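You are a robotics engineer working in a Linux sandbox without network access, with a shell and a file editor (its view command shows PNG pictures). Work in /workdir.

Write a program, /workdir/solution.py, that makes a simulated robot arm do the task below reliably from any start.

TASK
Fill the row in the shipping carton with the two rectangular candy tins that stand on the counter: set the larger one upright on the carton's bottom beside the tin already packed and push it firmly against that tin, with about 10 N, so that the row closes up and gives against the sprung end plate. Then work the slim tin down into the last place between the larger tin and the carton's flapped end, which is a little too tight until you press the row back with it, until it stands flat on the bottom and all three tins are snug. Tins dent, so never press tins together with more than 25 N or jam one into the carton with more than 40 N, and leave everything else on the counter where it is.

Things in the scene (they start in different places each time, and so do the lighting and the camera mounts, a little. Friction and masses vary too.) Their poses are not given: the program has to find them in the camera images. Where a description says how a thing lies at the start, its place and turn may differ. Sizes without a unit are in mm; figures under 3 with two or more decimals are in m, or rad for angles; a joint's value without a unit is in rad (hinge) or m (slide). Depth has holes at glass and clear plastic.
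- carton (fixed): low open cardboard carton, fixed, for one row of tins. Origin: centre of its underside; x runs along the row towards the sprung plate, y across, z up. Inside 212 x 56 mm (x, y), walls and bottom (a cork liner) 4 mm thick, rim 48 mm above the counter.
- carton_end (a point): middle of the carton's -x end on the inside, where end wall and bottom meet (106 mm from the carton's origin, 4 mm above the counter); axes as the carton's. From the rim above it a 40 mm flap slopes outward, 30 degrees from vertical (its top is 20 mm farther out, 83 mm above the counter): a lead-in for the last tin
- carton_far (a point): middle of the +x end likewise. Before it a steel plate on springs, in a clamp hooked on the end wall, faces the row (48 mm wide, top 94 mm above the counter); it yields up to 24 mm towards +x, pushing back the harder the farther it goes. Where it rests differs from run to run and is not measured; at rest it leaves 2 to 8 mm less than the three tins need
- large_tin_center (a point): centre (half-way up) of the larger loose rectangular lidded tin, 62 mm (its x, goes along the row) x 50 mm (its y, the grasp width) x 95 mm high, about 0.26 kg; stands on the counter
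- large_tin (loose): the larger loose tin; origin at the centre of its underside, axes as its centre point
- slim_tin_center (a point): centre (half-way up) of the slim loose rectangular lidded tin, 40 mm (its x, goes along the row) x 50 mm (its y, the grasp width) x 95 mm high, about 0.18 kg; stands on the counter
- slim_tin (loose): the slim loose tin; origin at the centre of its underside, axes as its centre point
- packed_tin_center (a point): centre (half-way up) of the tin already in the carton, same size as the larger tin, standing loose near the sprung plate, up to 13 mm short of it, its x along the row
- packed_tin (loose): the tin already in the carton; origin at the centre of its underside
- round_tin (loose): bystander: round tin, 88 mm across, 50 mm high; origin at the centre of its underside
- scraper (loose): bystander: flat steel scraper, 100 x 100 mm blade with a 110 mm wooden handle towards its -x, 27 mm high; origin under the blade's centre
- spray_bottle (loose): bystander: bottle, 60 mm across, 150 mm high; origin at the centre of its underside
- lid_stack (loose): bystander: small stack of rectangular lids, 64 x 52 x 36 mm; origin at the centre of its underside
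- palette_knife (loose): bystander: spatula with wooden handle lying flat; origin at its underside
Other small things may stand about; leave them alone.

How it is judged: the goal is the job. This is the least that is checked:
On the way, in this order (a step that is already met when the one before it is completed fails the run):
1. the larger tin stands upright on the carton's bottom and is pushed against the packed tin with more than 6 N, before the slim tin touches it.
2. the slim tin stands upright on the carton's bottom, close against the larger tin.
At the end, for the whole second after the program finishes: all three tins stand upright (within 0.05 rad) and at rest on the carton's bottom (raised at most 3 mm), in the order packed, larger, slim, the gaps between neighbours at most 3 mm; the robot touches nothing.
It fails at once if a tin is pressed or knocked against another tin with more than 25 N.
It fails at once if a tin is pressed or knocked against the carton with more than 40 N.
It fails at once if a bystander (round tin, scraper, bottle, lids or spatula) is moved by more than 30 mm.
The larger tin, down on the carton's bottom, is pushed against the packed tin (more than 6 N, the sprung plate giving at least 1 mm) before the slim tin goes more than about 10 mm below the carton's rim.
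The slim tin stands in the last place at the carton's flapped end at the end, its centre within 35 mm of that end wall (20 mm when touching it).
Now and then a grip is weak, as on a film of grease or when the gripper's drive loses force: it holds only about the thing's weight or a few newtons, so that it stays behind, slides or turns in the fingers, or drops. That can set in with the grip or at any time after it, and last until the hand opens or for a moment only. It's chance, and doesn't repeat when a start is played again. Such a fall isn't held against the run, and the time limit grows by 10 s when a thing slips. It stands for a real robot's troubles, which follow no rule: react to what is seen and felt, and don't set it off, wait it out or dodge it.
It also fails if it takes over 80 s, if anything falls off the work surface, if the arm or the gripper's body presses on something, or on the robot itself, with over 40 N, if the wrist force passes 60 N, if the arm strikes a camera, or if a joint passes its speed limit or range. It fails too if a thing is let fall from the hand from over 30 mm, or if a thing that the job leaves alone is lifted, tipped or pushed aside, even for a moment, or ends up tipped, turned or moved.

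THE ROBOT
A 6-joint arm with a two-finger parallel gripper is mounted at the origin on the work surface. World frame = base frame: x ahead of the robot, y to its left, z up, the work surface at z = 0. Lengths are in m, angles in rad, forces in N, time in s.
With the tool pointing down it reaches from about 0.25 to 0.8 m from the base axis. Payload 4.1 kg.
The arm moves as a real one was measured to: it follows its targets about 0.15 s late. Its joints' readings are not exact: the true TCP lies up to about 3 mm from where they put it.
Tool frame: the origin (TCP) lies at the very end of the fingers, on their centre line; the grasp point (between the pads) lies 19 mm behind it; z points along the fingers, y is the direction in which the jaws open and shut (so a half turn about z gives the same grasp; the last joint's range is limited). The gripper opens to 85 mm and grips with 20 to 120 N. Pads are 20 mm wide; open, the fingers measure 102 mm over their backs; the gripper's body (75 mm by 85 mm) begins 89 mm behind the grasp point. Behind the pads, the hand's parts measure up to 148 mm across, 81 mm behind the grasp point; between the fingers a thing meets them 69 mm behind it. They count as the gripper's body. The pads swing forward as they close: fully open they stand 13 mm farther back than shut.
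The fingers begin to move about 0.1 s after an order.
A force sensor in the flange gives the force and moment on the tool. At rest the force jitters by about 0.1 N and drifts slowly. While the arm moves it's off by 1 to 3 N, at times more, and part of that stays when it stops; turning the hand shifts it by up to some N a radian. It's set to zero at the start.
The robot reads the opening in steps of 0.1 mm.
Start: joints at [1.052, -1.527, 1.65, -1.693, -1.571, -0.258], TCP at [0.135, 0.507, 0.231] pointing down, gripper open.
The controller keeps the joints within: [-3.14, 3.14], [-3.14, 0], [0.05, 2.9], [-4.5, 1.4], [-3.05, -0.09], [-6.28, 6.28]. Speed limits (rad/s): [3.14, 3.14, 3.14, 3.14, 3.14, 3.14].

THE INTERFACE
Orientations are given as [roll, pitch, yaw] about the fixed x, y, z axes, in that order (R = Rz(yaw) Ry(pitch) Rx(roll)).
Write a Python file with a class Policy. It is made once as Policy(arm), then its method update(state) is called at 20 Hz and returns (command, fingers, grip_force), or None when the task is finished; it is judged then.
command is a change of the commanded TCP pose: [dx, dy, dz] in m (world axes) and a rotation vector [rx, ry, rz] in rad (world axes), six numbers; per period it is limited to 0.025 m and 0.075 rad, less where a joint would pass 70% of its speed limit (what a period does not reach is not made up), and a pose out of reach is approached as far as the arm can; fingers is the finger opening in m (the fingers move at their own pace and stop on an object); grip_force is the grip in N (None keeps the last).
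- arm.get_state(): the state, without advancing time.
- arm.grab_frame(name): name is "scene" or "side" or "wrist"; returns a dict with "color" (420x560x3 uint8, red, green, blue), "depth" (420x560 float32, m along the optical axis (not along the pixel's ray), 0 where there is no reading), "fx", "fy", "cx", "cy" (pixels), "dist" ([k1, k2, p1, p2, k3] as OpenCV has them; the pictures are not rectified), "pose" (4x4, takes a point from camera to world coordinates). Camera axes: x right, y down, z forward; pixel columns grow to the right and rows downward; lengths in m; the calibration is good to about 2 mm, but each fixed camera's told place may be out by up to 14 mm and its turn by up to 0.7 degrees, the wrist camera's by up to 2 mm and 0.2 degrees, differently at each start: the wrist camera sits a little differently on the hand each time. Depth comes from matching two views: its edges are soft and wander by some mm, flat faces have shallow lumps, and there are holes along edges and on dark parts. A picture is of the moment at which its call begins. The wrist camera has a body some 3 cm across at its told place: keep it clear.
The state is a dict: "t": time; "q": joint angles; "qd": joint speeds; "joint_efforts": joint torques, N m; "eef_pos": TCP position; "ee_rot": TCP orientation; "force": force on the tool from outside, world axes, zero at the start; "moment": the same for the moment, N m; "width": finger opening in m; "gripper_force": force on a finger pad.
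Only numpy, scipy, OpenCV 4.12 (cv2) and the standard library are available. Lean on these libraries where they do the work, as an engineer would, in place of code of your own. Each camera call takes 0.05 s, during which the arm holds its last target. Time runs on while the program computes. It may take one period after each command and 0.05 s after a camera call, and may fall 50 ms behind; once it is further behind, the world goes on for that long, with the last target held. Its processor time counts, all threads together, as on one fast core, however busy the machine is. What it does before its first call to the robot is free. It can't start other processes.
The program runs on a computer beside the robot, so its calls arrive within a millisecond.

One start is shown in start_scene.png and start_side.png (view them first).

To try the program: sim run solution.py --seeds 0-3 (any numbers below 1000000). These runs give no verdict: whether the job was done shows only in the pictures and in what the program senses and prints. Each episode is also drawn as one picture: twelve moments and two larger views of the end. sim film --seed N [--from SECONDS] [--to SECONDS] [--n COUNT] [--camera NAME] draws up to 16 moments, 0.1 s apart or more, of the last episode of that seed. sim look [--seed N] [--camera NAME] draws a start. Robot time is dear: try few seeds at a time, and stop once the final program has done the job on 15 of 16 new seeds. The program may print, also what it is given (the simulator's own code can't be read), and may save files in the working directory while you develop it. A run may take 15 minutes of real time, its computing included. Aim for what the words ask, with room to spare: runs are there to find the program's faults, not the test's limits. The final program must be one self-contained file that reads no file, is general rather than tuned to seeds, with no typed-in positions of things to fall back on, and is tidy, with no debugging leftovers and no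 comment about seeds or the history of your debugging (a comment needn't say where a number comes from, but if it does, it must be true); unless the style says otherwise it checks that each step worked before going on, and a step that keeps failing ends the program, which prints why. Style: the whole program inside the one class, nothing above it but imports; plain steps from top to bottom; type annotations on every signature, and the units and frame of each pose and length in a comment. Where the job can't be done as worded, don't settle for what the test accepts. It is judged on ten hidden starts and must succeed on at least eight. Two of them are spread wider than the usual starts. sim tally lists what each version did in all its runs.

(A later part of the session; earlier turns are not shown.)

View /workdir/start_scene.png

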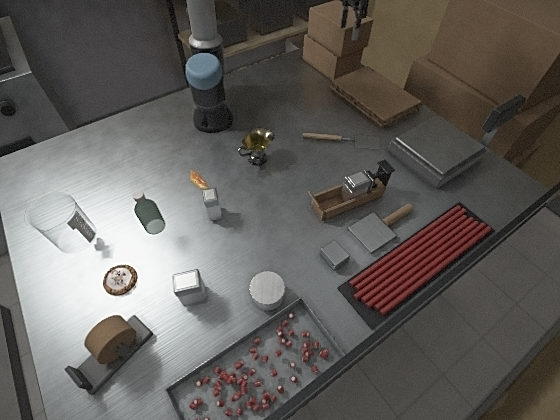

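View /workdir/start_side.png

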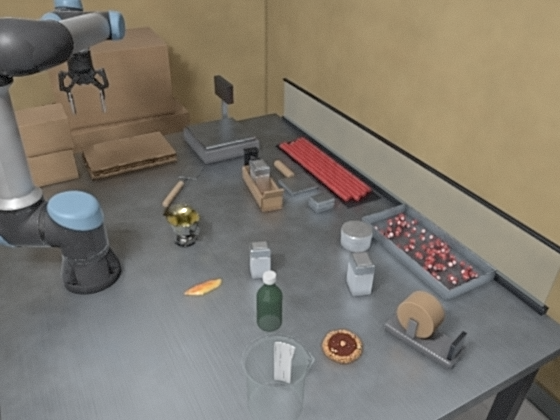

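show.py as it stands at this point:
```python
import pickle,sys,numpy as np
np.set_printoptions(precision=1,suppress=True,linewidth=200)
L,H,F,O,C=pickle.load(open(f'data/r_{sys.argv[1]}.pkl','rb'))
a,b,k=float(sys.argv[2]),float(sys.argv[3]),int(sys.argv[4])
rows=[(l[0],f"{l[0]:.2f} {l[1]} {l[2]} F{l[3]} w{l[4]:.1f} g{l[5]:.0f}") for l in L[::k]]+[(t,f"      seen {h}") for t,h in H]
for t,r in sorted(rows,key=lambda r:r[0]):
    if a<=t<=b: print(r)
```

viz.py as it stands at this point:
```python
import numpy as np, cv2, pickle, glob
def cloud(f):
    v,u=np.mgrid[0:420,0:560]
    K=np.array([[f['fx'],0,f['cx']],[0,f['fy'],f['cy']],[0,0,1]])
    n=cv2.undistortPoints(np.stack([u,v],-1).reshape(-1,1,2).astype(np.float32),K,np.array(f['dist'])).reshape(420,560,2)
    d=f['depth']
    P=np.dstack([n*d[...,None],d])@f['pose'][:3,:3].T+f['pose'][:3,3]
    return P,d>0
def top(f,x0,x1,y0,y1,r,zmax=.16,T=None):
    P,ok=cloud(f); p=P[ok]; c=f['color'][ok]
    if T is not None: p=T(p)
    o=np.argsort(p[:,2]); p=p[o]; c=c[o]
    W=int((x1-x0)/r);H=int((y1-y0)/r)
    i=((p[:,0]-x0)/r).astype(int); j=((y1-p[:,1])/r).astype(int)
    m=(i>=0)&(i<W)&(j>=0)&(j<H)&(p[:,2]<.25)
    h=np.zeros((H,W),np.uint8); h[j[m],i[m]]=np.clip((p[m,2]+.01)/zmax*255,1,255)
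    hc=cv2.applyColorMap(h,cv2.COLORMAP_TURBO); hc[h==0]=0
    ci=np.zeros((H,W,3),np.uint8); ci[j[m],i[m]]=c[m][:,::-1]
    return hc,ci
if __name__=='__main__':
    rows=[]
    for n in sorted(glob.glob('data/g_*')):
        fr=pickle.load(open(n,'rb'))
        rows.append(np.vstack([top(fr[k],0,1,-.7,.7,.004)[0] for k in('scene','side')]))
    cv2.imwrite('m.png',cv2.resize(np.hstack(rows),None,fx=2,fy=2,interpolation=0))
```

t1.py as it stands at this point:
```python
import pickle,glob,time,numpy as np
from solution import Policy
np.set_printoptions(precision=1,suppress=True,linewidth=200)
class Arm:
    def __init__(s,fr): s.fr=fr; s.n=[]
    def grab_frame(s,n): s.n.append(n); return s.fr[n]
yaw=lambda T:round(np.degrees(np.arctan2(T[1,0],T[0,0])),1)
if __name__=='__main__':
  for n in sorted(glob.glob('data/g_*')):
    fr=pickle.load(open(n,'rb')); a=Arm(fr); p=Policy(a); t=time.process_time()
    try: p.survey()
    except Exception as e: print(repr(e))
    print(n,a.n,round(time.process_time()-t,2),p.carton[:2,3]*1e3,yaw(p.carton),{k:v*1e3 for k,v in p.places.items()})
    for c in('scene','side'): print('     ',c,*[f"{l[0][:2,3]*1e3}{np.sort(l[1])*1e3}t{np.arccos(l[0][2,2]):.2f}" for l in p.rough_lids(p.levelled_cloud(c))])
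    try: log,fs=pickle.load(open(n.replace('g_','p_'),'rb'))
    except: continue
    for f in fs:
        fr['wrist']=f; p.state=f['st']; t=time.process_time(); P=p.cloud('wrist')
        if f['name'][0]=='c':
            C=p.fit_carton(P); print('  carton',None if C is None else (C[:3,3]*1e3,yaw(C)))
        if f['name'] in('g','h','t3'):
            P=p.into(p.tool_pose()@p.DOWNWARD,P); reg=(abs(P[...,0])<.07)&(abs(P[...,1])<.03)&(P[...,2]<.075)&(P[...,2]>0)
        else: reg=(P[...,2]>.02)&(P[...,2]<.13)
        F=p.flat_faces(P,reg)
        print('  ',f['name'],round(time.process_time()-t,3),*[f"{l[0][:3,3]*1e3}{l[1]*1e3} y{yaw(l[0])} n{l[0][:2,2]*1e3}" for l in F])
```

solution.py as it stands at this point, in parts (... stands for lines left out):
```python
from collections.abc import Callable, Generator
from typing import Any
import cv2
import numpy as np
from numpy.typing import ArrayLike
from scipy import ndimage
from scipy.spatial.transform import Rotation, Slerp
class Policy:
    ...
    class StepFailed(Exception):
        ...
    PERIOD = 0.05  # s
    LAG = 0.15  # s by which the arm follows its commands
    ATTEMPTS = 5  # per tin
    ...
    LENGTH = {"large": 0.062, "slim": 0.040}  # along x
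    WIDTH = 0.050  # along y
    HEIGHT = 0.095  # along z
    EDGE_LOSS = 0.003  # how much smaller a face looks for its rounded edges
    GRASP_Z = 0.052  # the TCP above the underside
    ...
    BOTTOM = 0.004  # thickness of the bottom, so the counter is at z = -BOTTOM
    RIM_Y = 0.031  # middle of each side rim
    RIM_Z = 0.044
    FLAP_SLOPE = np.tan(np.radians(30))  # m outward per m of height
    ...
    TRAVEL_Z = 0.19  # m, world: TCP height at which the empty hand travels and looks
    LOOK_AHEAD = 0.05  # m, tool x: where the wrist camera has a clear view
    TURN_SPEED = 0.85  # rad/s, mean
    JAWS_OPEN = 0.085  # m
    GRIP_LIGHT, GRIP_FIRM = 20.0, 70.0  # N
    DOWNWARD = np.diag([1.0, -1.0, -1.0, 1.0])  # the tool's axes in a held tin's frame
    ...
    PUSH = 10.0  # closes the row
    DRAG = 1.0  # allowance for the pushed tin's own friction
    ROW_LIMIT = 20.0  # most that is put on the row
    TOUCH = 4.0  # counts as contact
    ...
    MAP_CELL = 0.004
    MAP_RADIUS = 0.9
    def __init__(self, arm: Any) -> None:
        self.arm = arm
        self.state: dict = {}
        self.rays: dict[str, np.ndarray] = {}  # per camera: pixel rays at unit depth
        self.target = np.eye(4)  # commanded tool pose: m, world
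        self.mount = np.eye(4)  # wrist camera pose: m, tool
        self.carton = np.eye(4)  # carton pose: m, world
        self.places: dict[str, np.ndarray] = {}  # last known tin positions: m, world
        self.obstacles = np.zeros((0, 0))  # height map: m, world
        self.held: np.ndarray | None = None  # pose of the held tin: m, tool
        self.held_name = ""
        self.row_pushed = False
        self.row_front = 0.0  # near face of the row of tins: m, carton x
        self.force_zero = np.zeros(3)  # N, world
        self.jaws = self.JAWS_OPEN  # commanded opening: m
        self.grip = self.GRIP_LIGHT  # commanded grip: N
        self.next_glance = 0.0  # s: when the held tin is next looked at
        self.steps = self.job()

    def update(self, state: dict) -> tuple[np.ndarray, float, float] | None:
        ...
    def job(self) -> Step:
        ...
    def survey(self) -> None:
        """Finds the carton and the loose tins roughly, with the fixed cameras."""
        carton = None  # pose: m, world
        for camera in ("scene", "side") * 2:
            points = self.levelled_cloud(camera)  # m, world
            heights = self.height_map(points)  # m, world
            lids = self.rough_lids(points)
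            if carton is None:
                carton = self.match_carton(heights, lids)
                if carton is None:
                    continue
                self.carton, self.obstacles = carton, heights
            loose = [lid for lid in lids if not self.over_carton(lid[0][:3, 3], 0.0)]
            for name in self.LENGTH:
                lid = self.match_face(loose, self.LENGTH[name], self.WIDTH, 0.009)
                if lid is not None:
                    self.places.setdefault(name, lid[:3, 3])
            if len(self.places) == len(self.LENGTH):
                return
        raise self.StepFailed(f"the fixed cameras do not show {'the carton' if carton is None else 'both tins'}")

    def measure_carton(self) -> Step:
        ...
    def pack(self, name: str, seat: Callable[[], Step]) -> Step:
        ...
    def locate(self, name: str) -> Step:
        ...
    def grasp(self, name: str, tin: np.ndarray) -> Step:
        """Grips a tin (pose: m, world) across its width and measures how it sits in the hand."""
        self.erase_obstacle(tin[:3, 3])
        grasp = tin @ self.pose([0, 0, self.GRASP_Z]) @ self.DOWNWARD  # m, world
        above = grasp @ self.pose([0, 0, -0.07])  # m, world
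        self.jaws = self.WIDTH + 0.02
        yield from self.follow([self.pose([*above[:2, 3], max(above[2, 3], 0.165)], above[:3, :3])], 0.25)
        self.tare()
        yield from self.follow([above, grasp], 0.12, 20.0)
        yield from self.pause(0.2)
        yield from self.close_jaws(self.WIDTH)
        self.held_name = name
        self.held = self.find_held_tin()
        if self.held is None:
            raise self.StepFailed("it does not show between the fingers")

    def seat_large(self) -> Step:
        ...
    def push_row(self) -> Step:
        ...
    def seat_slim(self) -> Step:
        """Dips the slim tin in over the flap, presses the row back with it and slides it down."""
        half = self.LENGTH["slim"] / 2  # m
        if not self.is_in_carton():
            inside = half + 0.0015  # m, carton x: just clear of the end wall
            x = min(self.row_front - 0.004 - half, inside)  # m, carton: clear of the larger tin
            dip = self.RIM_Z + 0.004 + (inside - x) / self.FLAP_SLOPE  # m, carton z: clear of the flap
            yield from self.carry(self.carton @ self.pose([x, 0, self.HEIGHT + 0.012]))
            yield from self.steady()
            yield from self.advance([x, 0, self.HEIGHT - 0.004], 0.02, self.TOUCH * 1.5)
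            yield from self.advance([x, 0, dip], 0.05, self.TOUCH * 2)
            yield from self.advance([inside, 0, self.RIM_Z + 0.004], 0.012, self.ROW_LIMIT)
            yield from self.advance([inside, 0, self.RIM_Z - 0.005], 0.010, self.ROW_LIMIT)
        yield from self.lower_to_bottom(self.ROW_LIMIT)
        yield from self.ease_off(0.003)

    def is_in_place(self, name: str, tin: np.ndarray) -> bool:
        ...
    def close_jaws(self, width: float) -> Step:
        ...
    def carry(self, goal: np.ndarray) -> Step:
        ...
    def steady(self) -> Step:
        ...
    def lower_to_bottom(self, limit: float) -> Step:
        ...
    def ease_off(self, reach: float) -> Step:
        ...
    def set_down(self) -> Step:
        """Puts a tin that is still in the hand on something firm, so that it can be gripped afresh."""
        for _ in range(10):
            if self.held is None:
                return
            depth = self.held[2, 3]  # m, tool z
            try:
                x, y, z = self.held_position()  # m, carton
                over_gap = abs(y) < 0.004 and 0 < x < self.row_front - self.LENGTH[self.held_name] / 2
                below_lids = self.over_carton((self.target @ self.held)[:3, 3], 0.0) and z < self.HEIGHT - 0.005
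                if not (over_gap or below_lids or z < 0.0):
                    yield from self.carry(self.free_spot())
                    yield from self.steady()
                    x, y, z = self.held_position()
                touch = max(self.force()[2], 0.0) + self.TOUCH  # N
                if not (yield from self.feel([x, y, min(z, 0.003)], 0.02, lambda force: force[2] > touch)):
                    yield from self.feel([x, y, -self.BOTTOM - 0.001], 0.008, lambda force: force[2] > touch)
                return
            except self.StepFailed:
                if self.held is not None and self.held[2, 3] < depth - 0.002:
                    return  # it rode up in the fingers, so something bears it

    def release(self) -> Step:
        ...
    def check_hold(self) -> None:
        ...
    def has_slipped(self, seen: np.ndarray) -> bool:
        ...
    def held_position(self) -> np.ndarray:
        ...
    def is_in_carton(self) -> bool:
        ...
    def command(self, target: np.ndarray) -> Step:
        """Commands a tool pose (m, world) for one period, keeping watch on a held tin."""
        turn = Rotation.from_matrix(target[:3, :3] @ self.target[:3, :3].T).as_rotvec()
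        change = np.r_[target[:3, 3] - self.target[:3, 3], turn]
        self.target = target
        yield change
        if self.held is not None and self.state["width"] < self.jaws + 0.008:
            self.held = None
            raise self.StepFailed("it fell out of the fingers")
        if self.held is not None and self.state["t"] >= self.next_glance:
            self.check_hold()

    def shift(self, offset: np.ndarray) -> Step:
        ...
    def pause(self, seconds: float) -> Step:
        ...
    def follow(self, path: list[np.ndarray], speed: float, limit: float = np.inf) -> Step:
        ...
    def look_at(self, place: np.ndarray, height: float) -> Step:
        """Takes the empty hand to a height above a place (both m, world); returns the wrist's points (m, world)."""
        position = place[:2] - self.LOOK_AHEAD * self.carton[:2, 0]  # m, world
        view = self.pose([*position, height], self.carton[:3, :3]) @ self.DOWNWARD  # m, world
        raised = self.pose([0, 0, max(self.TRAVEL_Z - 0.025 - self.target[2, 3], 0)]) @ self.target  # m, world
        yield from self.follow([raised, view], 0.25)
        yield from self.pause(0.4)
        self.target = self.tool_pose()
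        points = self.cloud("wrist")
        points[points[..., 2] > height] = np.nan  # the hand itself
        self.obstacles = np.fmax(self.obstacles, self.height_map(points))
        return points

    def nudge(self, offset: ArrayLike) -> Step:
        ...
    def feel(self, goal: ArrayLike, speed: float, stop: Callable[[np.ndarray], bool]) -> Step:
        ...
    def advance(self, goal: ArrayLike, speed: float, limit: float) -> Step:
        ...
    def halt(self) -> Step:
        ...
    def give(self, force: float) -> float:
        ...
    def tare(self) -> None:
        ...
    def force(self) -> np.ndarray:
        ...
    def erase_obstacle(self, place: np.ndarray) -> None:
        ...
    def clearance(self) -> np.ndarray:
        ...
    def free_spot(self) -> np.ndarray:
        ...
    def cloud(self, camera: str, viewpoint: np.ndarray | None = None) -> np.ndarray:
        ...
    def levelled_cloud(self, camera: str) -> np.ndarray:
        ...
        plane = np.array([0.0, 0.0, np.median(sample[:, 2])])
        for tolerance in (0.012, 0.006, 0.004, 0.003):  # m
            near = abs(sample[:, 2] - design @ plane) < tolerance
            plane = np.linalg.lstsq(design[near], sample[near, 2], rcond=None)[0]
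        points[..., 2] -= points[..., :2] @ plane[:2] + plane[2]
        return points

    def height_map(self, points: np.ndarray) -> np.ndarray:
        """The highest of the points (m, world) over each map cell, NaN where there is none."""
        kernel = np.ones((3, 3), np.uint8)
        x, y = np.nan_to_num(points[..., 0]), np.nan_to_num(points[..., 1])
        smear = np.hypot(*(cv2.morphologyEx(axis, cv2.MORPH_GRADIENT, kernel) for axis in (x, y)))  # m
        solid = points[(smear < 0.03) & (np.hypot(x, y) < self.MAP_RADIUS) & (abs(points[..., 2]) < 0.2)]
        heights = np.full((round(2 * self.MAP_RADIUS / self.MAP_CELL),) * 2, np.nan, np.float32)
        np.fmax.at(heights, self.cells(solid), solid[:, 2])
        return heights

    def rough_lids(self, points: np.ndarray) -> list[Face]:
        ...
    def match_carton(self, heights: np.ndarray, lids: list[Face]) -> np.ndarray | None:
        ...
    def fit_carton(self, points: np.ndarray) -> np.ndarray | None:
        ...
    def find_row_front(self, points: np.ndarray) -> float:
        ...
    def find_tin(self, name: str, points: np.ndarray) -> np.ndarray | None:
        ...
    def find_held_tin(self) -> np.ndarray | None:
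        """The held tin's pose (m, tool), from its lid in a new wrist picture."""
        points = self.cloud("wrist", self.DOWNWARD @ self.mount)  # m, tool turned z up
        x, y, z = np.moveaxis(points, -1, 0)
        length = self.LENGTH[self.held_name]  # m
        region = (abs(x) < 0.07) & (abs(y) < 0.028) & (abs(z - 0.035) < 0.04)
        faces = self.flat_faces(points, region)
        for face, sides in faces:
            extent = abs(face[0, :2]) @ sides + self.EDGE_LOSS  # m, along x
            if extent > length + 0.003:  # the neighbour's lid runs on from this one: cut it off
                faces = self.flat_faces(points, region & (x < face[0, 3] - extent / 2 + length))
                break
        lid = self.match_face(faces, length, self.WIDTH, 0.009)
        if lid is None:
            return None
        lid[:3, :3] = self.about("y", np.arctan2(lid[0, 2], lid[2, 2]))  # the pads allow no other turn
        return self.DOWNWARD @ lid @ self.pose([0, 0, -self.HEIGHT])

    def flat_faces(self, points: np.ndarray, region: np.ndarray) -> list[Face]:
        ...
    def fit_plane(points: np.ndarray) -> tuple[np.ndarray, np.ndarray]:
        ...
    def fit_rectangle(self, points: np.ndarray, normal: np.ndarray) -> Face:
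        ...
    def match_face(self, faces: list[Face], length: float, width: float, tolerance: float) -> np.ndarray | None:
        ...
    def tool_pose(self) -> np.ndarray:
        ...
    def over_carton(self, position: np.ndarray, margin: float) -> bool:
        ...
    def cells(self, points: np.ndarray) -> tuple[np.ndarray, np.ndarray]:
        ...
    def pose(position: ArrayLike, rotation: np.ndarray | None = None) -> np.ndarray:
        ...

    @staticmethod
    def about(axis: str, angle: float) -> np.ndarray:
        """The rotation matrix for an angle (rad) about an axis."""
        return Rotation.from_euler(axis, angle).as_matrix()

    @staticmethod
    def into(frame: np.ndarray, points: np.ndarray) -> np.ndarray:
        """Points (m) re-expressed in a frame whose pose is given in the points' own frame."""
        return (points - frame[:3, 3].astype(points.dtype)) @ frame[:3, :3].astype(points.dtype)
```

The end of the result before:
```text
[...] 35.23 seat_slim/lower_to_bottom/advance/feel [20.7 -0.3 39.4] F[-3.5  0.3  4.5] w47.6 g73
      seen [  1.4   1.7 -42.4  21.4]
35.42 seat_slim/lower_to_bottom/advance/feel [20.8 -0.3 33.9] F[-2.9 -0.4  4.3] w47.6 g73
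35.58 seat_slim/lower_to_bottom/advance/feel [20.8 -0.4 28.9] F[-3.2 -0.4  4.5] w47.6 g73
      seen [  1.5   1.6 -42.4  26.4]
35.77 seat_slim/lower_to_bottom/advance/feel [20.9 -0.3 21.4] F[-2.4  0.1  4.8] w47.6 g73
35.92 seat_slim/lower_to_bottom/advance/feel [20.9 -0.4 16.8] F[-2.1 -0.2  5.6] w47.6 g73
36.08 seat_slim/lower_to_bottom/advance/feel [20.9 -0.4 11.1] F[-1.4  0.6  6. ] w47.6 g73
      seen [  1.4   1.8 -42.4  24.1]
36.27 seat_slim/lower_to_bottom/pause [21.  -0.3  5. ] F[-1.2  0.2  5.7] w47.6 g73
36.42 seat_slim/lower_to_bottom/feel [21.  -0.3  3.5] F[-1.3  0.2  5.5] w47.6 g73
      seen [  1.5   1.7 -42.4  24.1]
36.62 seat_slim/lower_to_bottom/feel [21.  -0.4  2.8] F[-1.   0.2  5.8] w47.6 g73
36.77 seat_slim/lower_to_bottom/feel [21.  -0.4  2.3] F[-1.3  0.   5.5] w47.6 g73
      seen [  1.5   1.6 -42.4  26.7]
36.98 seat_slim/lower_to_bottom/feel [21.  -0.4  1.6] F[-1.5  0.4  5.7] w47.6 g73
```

```bash
cd /workdir; python3 show.py 946175 26 31 4; echo; python3 show.py 958492 25.8 31 4
```

```bash
cd /workdir; python3 - <<'E'
import pickle,cv2,numpy as np
ims=[]
for k in('943466','946175','950070'):
    L,H,F,O,C=pickle.load(open(f'data/r_{k}.pkl','rb'))
    w=[f for t,n,f in F if n=='wrist']
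    o=cv2.applyColorMap(np.clip((np.nan_to_num(O)+.01)*1500,0,255).astype(np.uint8),cv2.COLORMAP_TURBO); o[np.isnan(O)]=255
    ims.append(np.vstack([w[1]['color'][...,::-1],cv2.resize(o[230:440,80:360],None,fx=2,fy=2,interpolation=0)]))
cv2.imwrite('m.png',np.hstack(ims))
E
```

View /workdir/m.png

```text
26.07 grasp/close_jaws [-321.4 -151.4   48.8] F[ 0.1 -0.1  0.5] w53.1 g0
26.27 grasp/close_jaws [-321.5 -151.5   49. ] F[0.4 0.2 3.2] w49.5 g21
26.48 grasp/close_jaws/pause [-321.7 -151.8   49.5] F[0.2 0.2 8.4] w47.8 g71
26.68 seat_slim/carry/follow [-321.9 -151.9   -3. ] F[-0.1  0.2  8.5] w47.8 g71
      seen [  1.1   0.  -42.6  13.7]
      seen [  1.1  -0.2 -42.6  16.4]
26.98 seat_slim/carry/follow [-321.5 -151.1   -1.9] F[ 0.1  0.5 -2.6] w47.7 g72
      seen [  1.   -0.4 -42.5  15.4]
27.23 seat_slim/carry/follow [-321.6 -151.3    6.8] F[-0.1  0.1 -2.4] w47.7 g72
27.43 seat_slim/carry/follow [-321.5 -151.2   10.6] F[ 0.2  0.1 -2.7] w47.7 g72
      seen [  0.9  -0.3 -42.5  16. ]
27.68 seat_slim/carry/follow [-316.5 -149.    20. ] F[-1.2 -0.7 -2.2] w47.7 g72
27.88 seat_slim/carry/follow [-302.  -142.5   29. ] F[-1.1  0.2 -2.4] w47.7 g72
      seen [  1.   -0.5 -42.5  13.3]
28.12 seat_slim/carry/follow [-274.  -129.9   31.2] F[-0.8 -0.7 -1.5] w48.7 g37
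28.32 seat_slim/carry/follow [-242.9 -116.    31.3] F[-1.4 -0.6 -2. ] w48.9 g35
      seen [  0.9  -0.2 -42.7  13.4]
28.57 seat_slim/carry/follow [-204.7  -98.8   31.3] F[-1.4 -0.3 -1.5] w48.9 g35
      seen [  1.1  -0.3 -42.7  13.9]
28.82 seat_slim/carry/follow [-158.2  -77.9   31.5] F[ 0.9  0.8 -2.6] w48.9 g35
29.02 seat_slim/carry/follow [-130.2  -65.    44.8] F[-0.3 -0.3 -2.8] w48.9 g35
      seen [  0.9  -0.4 -42.7  13.9]
29.27 seat_slim/carry/follow [-98.7 -51.1  77.8] F[-1.   0.6 -2.7] w48.9 g35
29.48 seat_slim/carry/follow [-71.3 -38.9  94.7] F[-0.5  0.6 -1.8] w48.9 g35
      seen [  0.8  -0.2 -42.7  17.3]
29.73 seat_slim/carry/follow [-37.6 -23.1 101. ] F[-0.   0.3 -3. ] w48.9 g35
29.93 seat_slim/carry/follow [-15.4 -13.5 112.9] F[-0.8 -0.  -1.2] w48.9 g35
      seen [  0.9  -0.3 -42.7  12. ]
30.18 seat_slim/carry/follow [  5.9  -3.7 114.8] F[ 0.1  0.8 -2. ] w48.9 g35
      seen [  1.1  -0.3 -42.7  16. ]
30.43 seat_slim/steady/pause [ 13.6  -0.  108.9] F[-0.3 -0.5 -2.2] w48.9 g35
30.62 seat_slim/steady/pause [ 14.    0.1 107. ] F[-0.2  0.1 -1.8] w48.9 g35
      seen [  1.1  -0.3 -42.7  16.3]
      seen [  1.1  -0.4 -42.7  15.4]
30.93 seat_slim/advance/feel [ 14.    0.1 106.7] F[ 0.  -0.1  0.1] w48.9 g35

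25.93 grasp/follow [-363.8  168.    67.5] F[0.1 0.  0.5] w70.0 g0
26.12 grasp/pause [-363.6  168.1   51. ] F[1.  0.2 0.4] w70.0 g0
26.32 grasp/close_jaws [-363.7  168.1   48.5] F[0.2 0.1 0.4] w70.0 g0
26.52 grasp/close_jaws [-363.7  168.1   48.4] F[0.2 0.3 0.2] w55.0 g0
26.73 grasp/close_jaws [-363.7  168.    48.4] F[ 0.1 -0.1  0.6] w51.1 g0
26.93 grasp/close_jaws/pause [-363.9  167.9   48.6] F[0.3 0.  3.1] w49.4 g20
27.12 grasp/close_jaws/pause [-364.1  167.8   48.9] F[ 0.3  0.2 -0.2] w48.7 g40
      seen [  1.    1.3 -42.7  12.1]
      seen [  1.    1.3 -42.7  15.8]
27.43 seat_slim/carry/follow [-362.8  167.1   -3.5] F[-0.3  0.  -1.4] w48.9 g33
27.62 seat_slim/carry/follow [-362.7  167.2    1.4] F[-0.2 -0.4 -2.6] w48.9 g32
      seen [  1.    1.4 -42.7  12.8]
27.88 seat_slim/carry/follow [-362.7  167.2    8. ] F[-0.5  0.1 -2.5] w48.9 g32
28.07 seat_slim/carry/follow [-362.4  167.    13.8] F[-0.8  0.2 -2.1] w48.9 g32
      seen [  1.    1.2 -42.7  13.7]
28.32 seat_slim/carry/follow [-352.1  162.4   17.2] F[-0.7  0.4 -1.2] w48.9 g32
      seen [  0.9   1.1 -42.7  13.4]
28.57 seat_slim/carry/follow [-328.9  152.    20. ] F[ 0.4 -0.9 -2.3] w48.9 g32
28.77 seat_slim/carry/follow [-312.4  144.6   34.2] F[-0.5 -0.2 -1.3] w48.9 g32
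      seen [  0.9   1.1 -42.7  12.7]
29.02 seat_slim/carry/follow [-283.4  131.4   48.1] F[-0.7 -0.1 -1.7] w48.9 g32
29.23 seat_slim/carry/follow [-253.4  118.    48.7] F[-0.4  0.5 -2. ] w48.9 g32
      seen [  0.8   1.1 -42.7  15.6]
29.48 seat_slim/carry/follow [-214.9  100.8   48.8] F[-0.5  0.3 -1.8] w48.9 g32
29.68 seat_slim/carry/follow [-179.6   85.    48.8] F[-0.  -0.7 -2. ] w48.9 g32
      seen [  1.1   1.4 -42.7  13.2]
29.93 seat_slim/carry/follow [-140.5   67.6   49.1] F[-1.6 -2.1 -2. ] w48.9 g32
      seen [  0.7   1.4 -42.7  13.4]
30.18 seat_slim/carry/follow [-104.8   51.4   71.5] F[ 0.2 -1.2 -0.5] w48.9 g32
30.38 seat_slim/carry/follow [-83.3  41.7  91.6] F[-1.1 -0.5 -0.3] w48.9 g32
      seen [  0.9   1.4 -42.7  14.6]
30.62 seat_slim/carry/follow [-50.   27.2  98.1] F[-1.2 -0.5 -1.7] w48.9 g32
30.82 seat_slim/carry/follow [-29.3  17.8 109.8] F[-0.2 -0.8  0. ] w48.9 g32
      seen [  0.7   1.2 -42.7  11.8]
```

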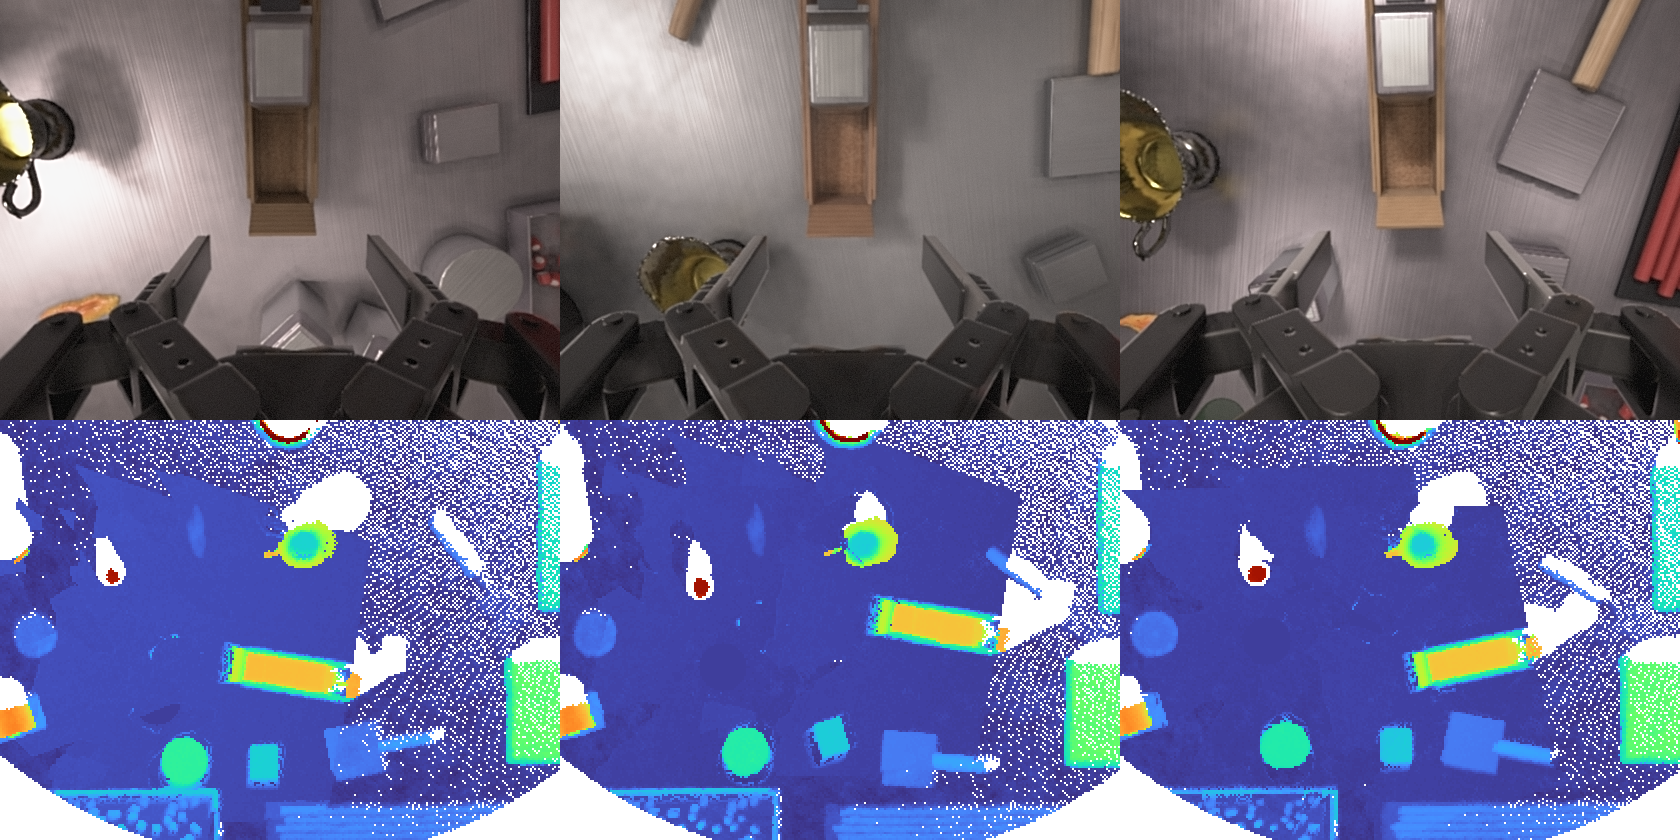

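```bash
cd /workdir; python3 - <<'E'
s=open('solution.py').read()
def rep(a,b):
    global s
    assert s.count(a)==1,(a,s.count(a)); s=s.replace(a,b)
rep('''        lid = self.match_face(faces, length, self.WIDTH, 0.009)
''','''        between_pads = [face for face in faces if abs(face[0][0, 3]) < 0.022]
        lid = self.match_face(between_pads, length, self.WIDTH, 0.009)
''')
rep('''        lid[:3, :3] = self.about("y", np.arctan2(lid[0, 2], lid[2, 2]))  # the pads allow no other turn
''','''        pitch = np.arctan2(lid[0, 2], lid[2, 2])  # rad; the pads allow no other turn
        pitch -= self.pitch_zero.setdefault(self.held_name, np.clip(pitch, -0.02, 0.02))
        lid[:3, :3] = self.about("y", pitch)
''')
rep('''        self.row_pushed = False
''','''        self.pitch_zero: dict[str, float] = {}  # rad, tool: each lid as first seen in the hand, standing level
        self.grip_trusted = False
        self.row_pushed = False
''')
rep("inside = half + 0.0015  # m, carton x: just clear of the end wall","inside = half + 0.004  # m, carton x: clear of the end wall, though arm and grip give")
rep('''            yield from self.advance([inside, 0, self.RIM_Z - 0.005], 0.010, self.ROW_LIMIT)
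''','''            yield from self.advance([inside, 0, self.RIM_Z - 0.004], 0.012, self.ROW_LIMIT)
            yield from self.advance([half + 0.002, 0, self.RIM_Z - 0.015], 0.03, self.ROW_LIMIT)
''')
rep("dip = self.RIM_Z + 0.004 +","dip = self.RIM_Z + 0.002 +")
rep("[inside, 0, self.RIM_Z + 0.004], 0.012","[inside, 0, self.RIM_Z + 0.002], 0.016")
rep('''        if self.held is not None and self.state["t"] >= self.next_glance:''','''        if self.held is not None and self.grip_trusted and self.state["gripper_force"] < 0.65 * self.grip:
            raise self.StepFailed("the grip has gone weak")
        if self.held is not None and self.state["t"] >= self.next_glance:''')
rep('''        self.held_name = name
''','''        self.held_name, self.grip_trusted = name, True
''')
rep('''        for _ in range(10):
''','''        self.grip_trusted = False
        for _ in range(10):
''')
rep('''points: np.ndarray) -> np.ndarray:
        """The highest of the points (m, world) over each map cell, NaN where there is none."""''','''points: np.ndarray, spacing: float) -> np.ndarray:
        """The highest point (m, world) over each map cell, or NaN; points sparser than a spacing (m) are strays."""''')
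rep("(smear < 0.03)","(smear < spacing)")
rep("heights = self.height_map(points)","heights = self.height_map(points, 0.025)")
rep("self.height_map(points))","self.height_map(points, 0.01))")
open('solution.py','w').write(s)
E
cat > topple.py <<'E'

_B2=Policy
class Policy(_B2):
    def job(s):
        s.target=s.tool_pose(); s.mount=np.linalg.inv(s.target)@s.arm.grab_frame("wrist")["pose"]
        s.survey(); yield from s.measure_carton()
        for name,ax,ang in(('large','y',.75),('slim','x',.62)):
            tin=yield from s.locate(name); yield from s.grasp(name,tin)
            T=s.pose([0,0,.026 if name=='large' else .02])@tin@s.pose([0,0,0],s.about(ax,ang))
            yield from s.follow([s.pose([0,0,.03])@s.target,T@np.linalg.inv(s.held)],.1)
            yield from s.pause(.3); s.held=None; s.jaws=.085; yield from s.pause(.4)
            yield from s.follow([s.target@s.pose([0,0,-.07])],.1)
            yield from s.look_at(s.places[name],.19)
            yield from s.look_at((T@[0,0,.06,1])[:3],.12)
E
cat solution.py devtail.py topple.py > dev2.py; sim run dev2.py --seeds 2
python3 - <<'E'
import pickle,cv2,numpy as np
from viz import cloud
L,H,F,O,C=pickle.load(open(f'data/r_956665.pkl','rb'))
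w=[f for t,n,f in F if n=='wrist']; print(len(w))
pickle.dump(w,open('data/lying.pkl','wb'))
ims=[]
for f,z in((w[-5],.062),(w[-1],.05)):
    P,ok=cloud(f); Z=cv2.medianBlur(P[...,2].astype(np.float32),5); z=np.median(Z[abs(Z-z)<.006])
    o=cv2.applyColorMap(np.clip((Z-z)*40000+128,0,255).astype(np.uint8),cv2.COLORMAP_TURBO)
    ims.append(cv2.resize(np.vstack([f['color'][80:330,130:430,::-1],o[80:330,130:430]]),None,fx=2.4,fy=2.4))
cv2.imwrite('m.png',np.hstack(ims))
E
```

View /workdir/m.png

```text
seed 2: ran (27.97 s, 0.12 s of it while the program computed)
  peaks (forces smoothed over 0.04 s; joint_speed as a share of its limit): {'wrist_N': 11.23, 'joint_speed': 0.68}
  printed:
     find large 5.1 ([-317.3, -138.4, -3.4], 0.0) front 89.3
     find slim 17.2 ([-255.5, 66.5, -4.0], 0.0) front 89.3
    Done: the three tins stand in the row.
     log 956665
      close_jaws [0.8 1.6 9.8]
seed 2 drawn, picture: /workdir/pics/film_25_2.png
1 run
10
```

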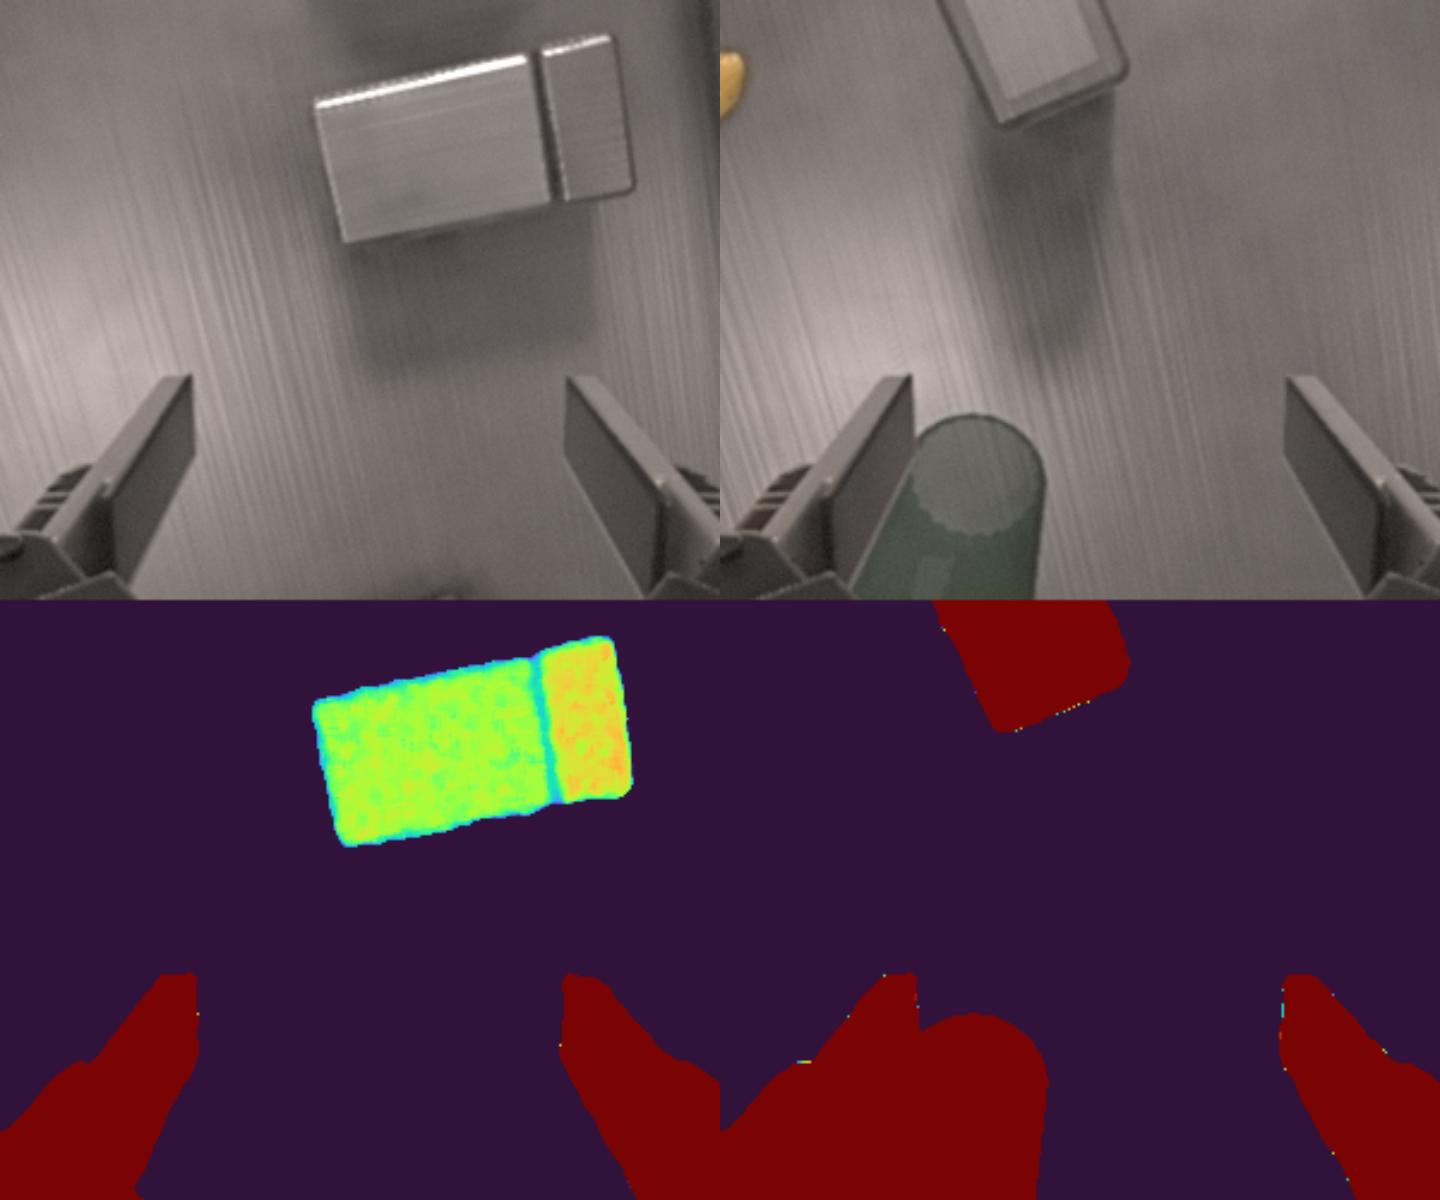

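```bash
cd /workdir; python3 - <<'E'
from t1 import *
w=pickle.load(open('data/lying.pkl','rb'))
for f in w[4:7]:
    p=Policy(Arm({'wrist':f})); P=p.cloud('wrist')
    F=p.flat_faces(P,(P[...,2]>.025)&(P[...,2]<.11)); T=p.match_face(F,.095,.05,.008)
    print([ (l[1]*1e3) for l in F])
    if T is None: continue
    q=p.into(T,P); q=q[(abs(q[...,1])<.014)&(abs(q[...,2])<.005)]
    print(np.array([q[abs(q[:,0]-x)<.001,2].mean()*1e3 for x in np.arange(-.036,.037,.002)]))
E
```

```text
[array([42.4, 76.1]), array([37., 46.]), array([92.3, 46.1])]
[ 0.3  0.3  0.3  0.2  0.2  0.   0.1  0.2  0.2  0.1  0.  -0.   0.1 -0.   0.2  0.3  0.2  0.1  0.1  0.1  0.  -0.  -0.1  0.1 -0.1 -0.  -0.1 -0.1 -0.5 -1.1 -0.4  0.4  0.6  0.5  0.5  0.6  0.6]
[array([21.5, 61.7]), array([46. , 91.4])]
[ 0.5  0.5  0.5  0.5  0.5  0.5  0.  -1.3 -0.6 -0.1 -0.1 -0.1 -0.1 -0.1 -0.1  0.1 -0.   0.   0.   0.1 -0.   0.   0.1  0.1 -0.   0.2  0.2  0.1  0.2  0.2  0.2  0.1  0.2  0.3  0.1  0.2  0.2]
[array([69.7, 31.1]), array([37.4, 45.8]), array([44.9, 30. ])]
```

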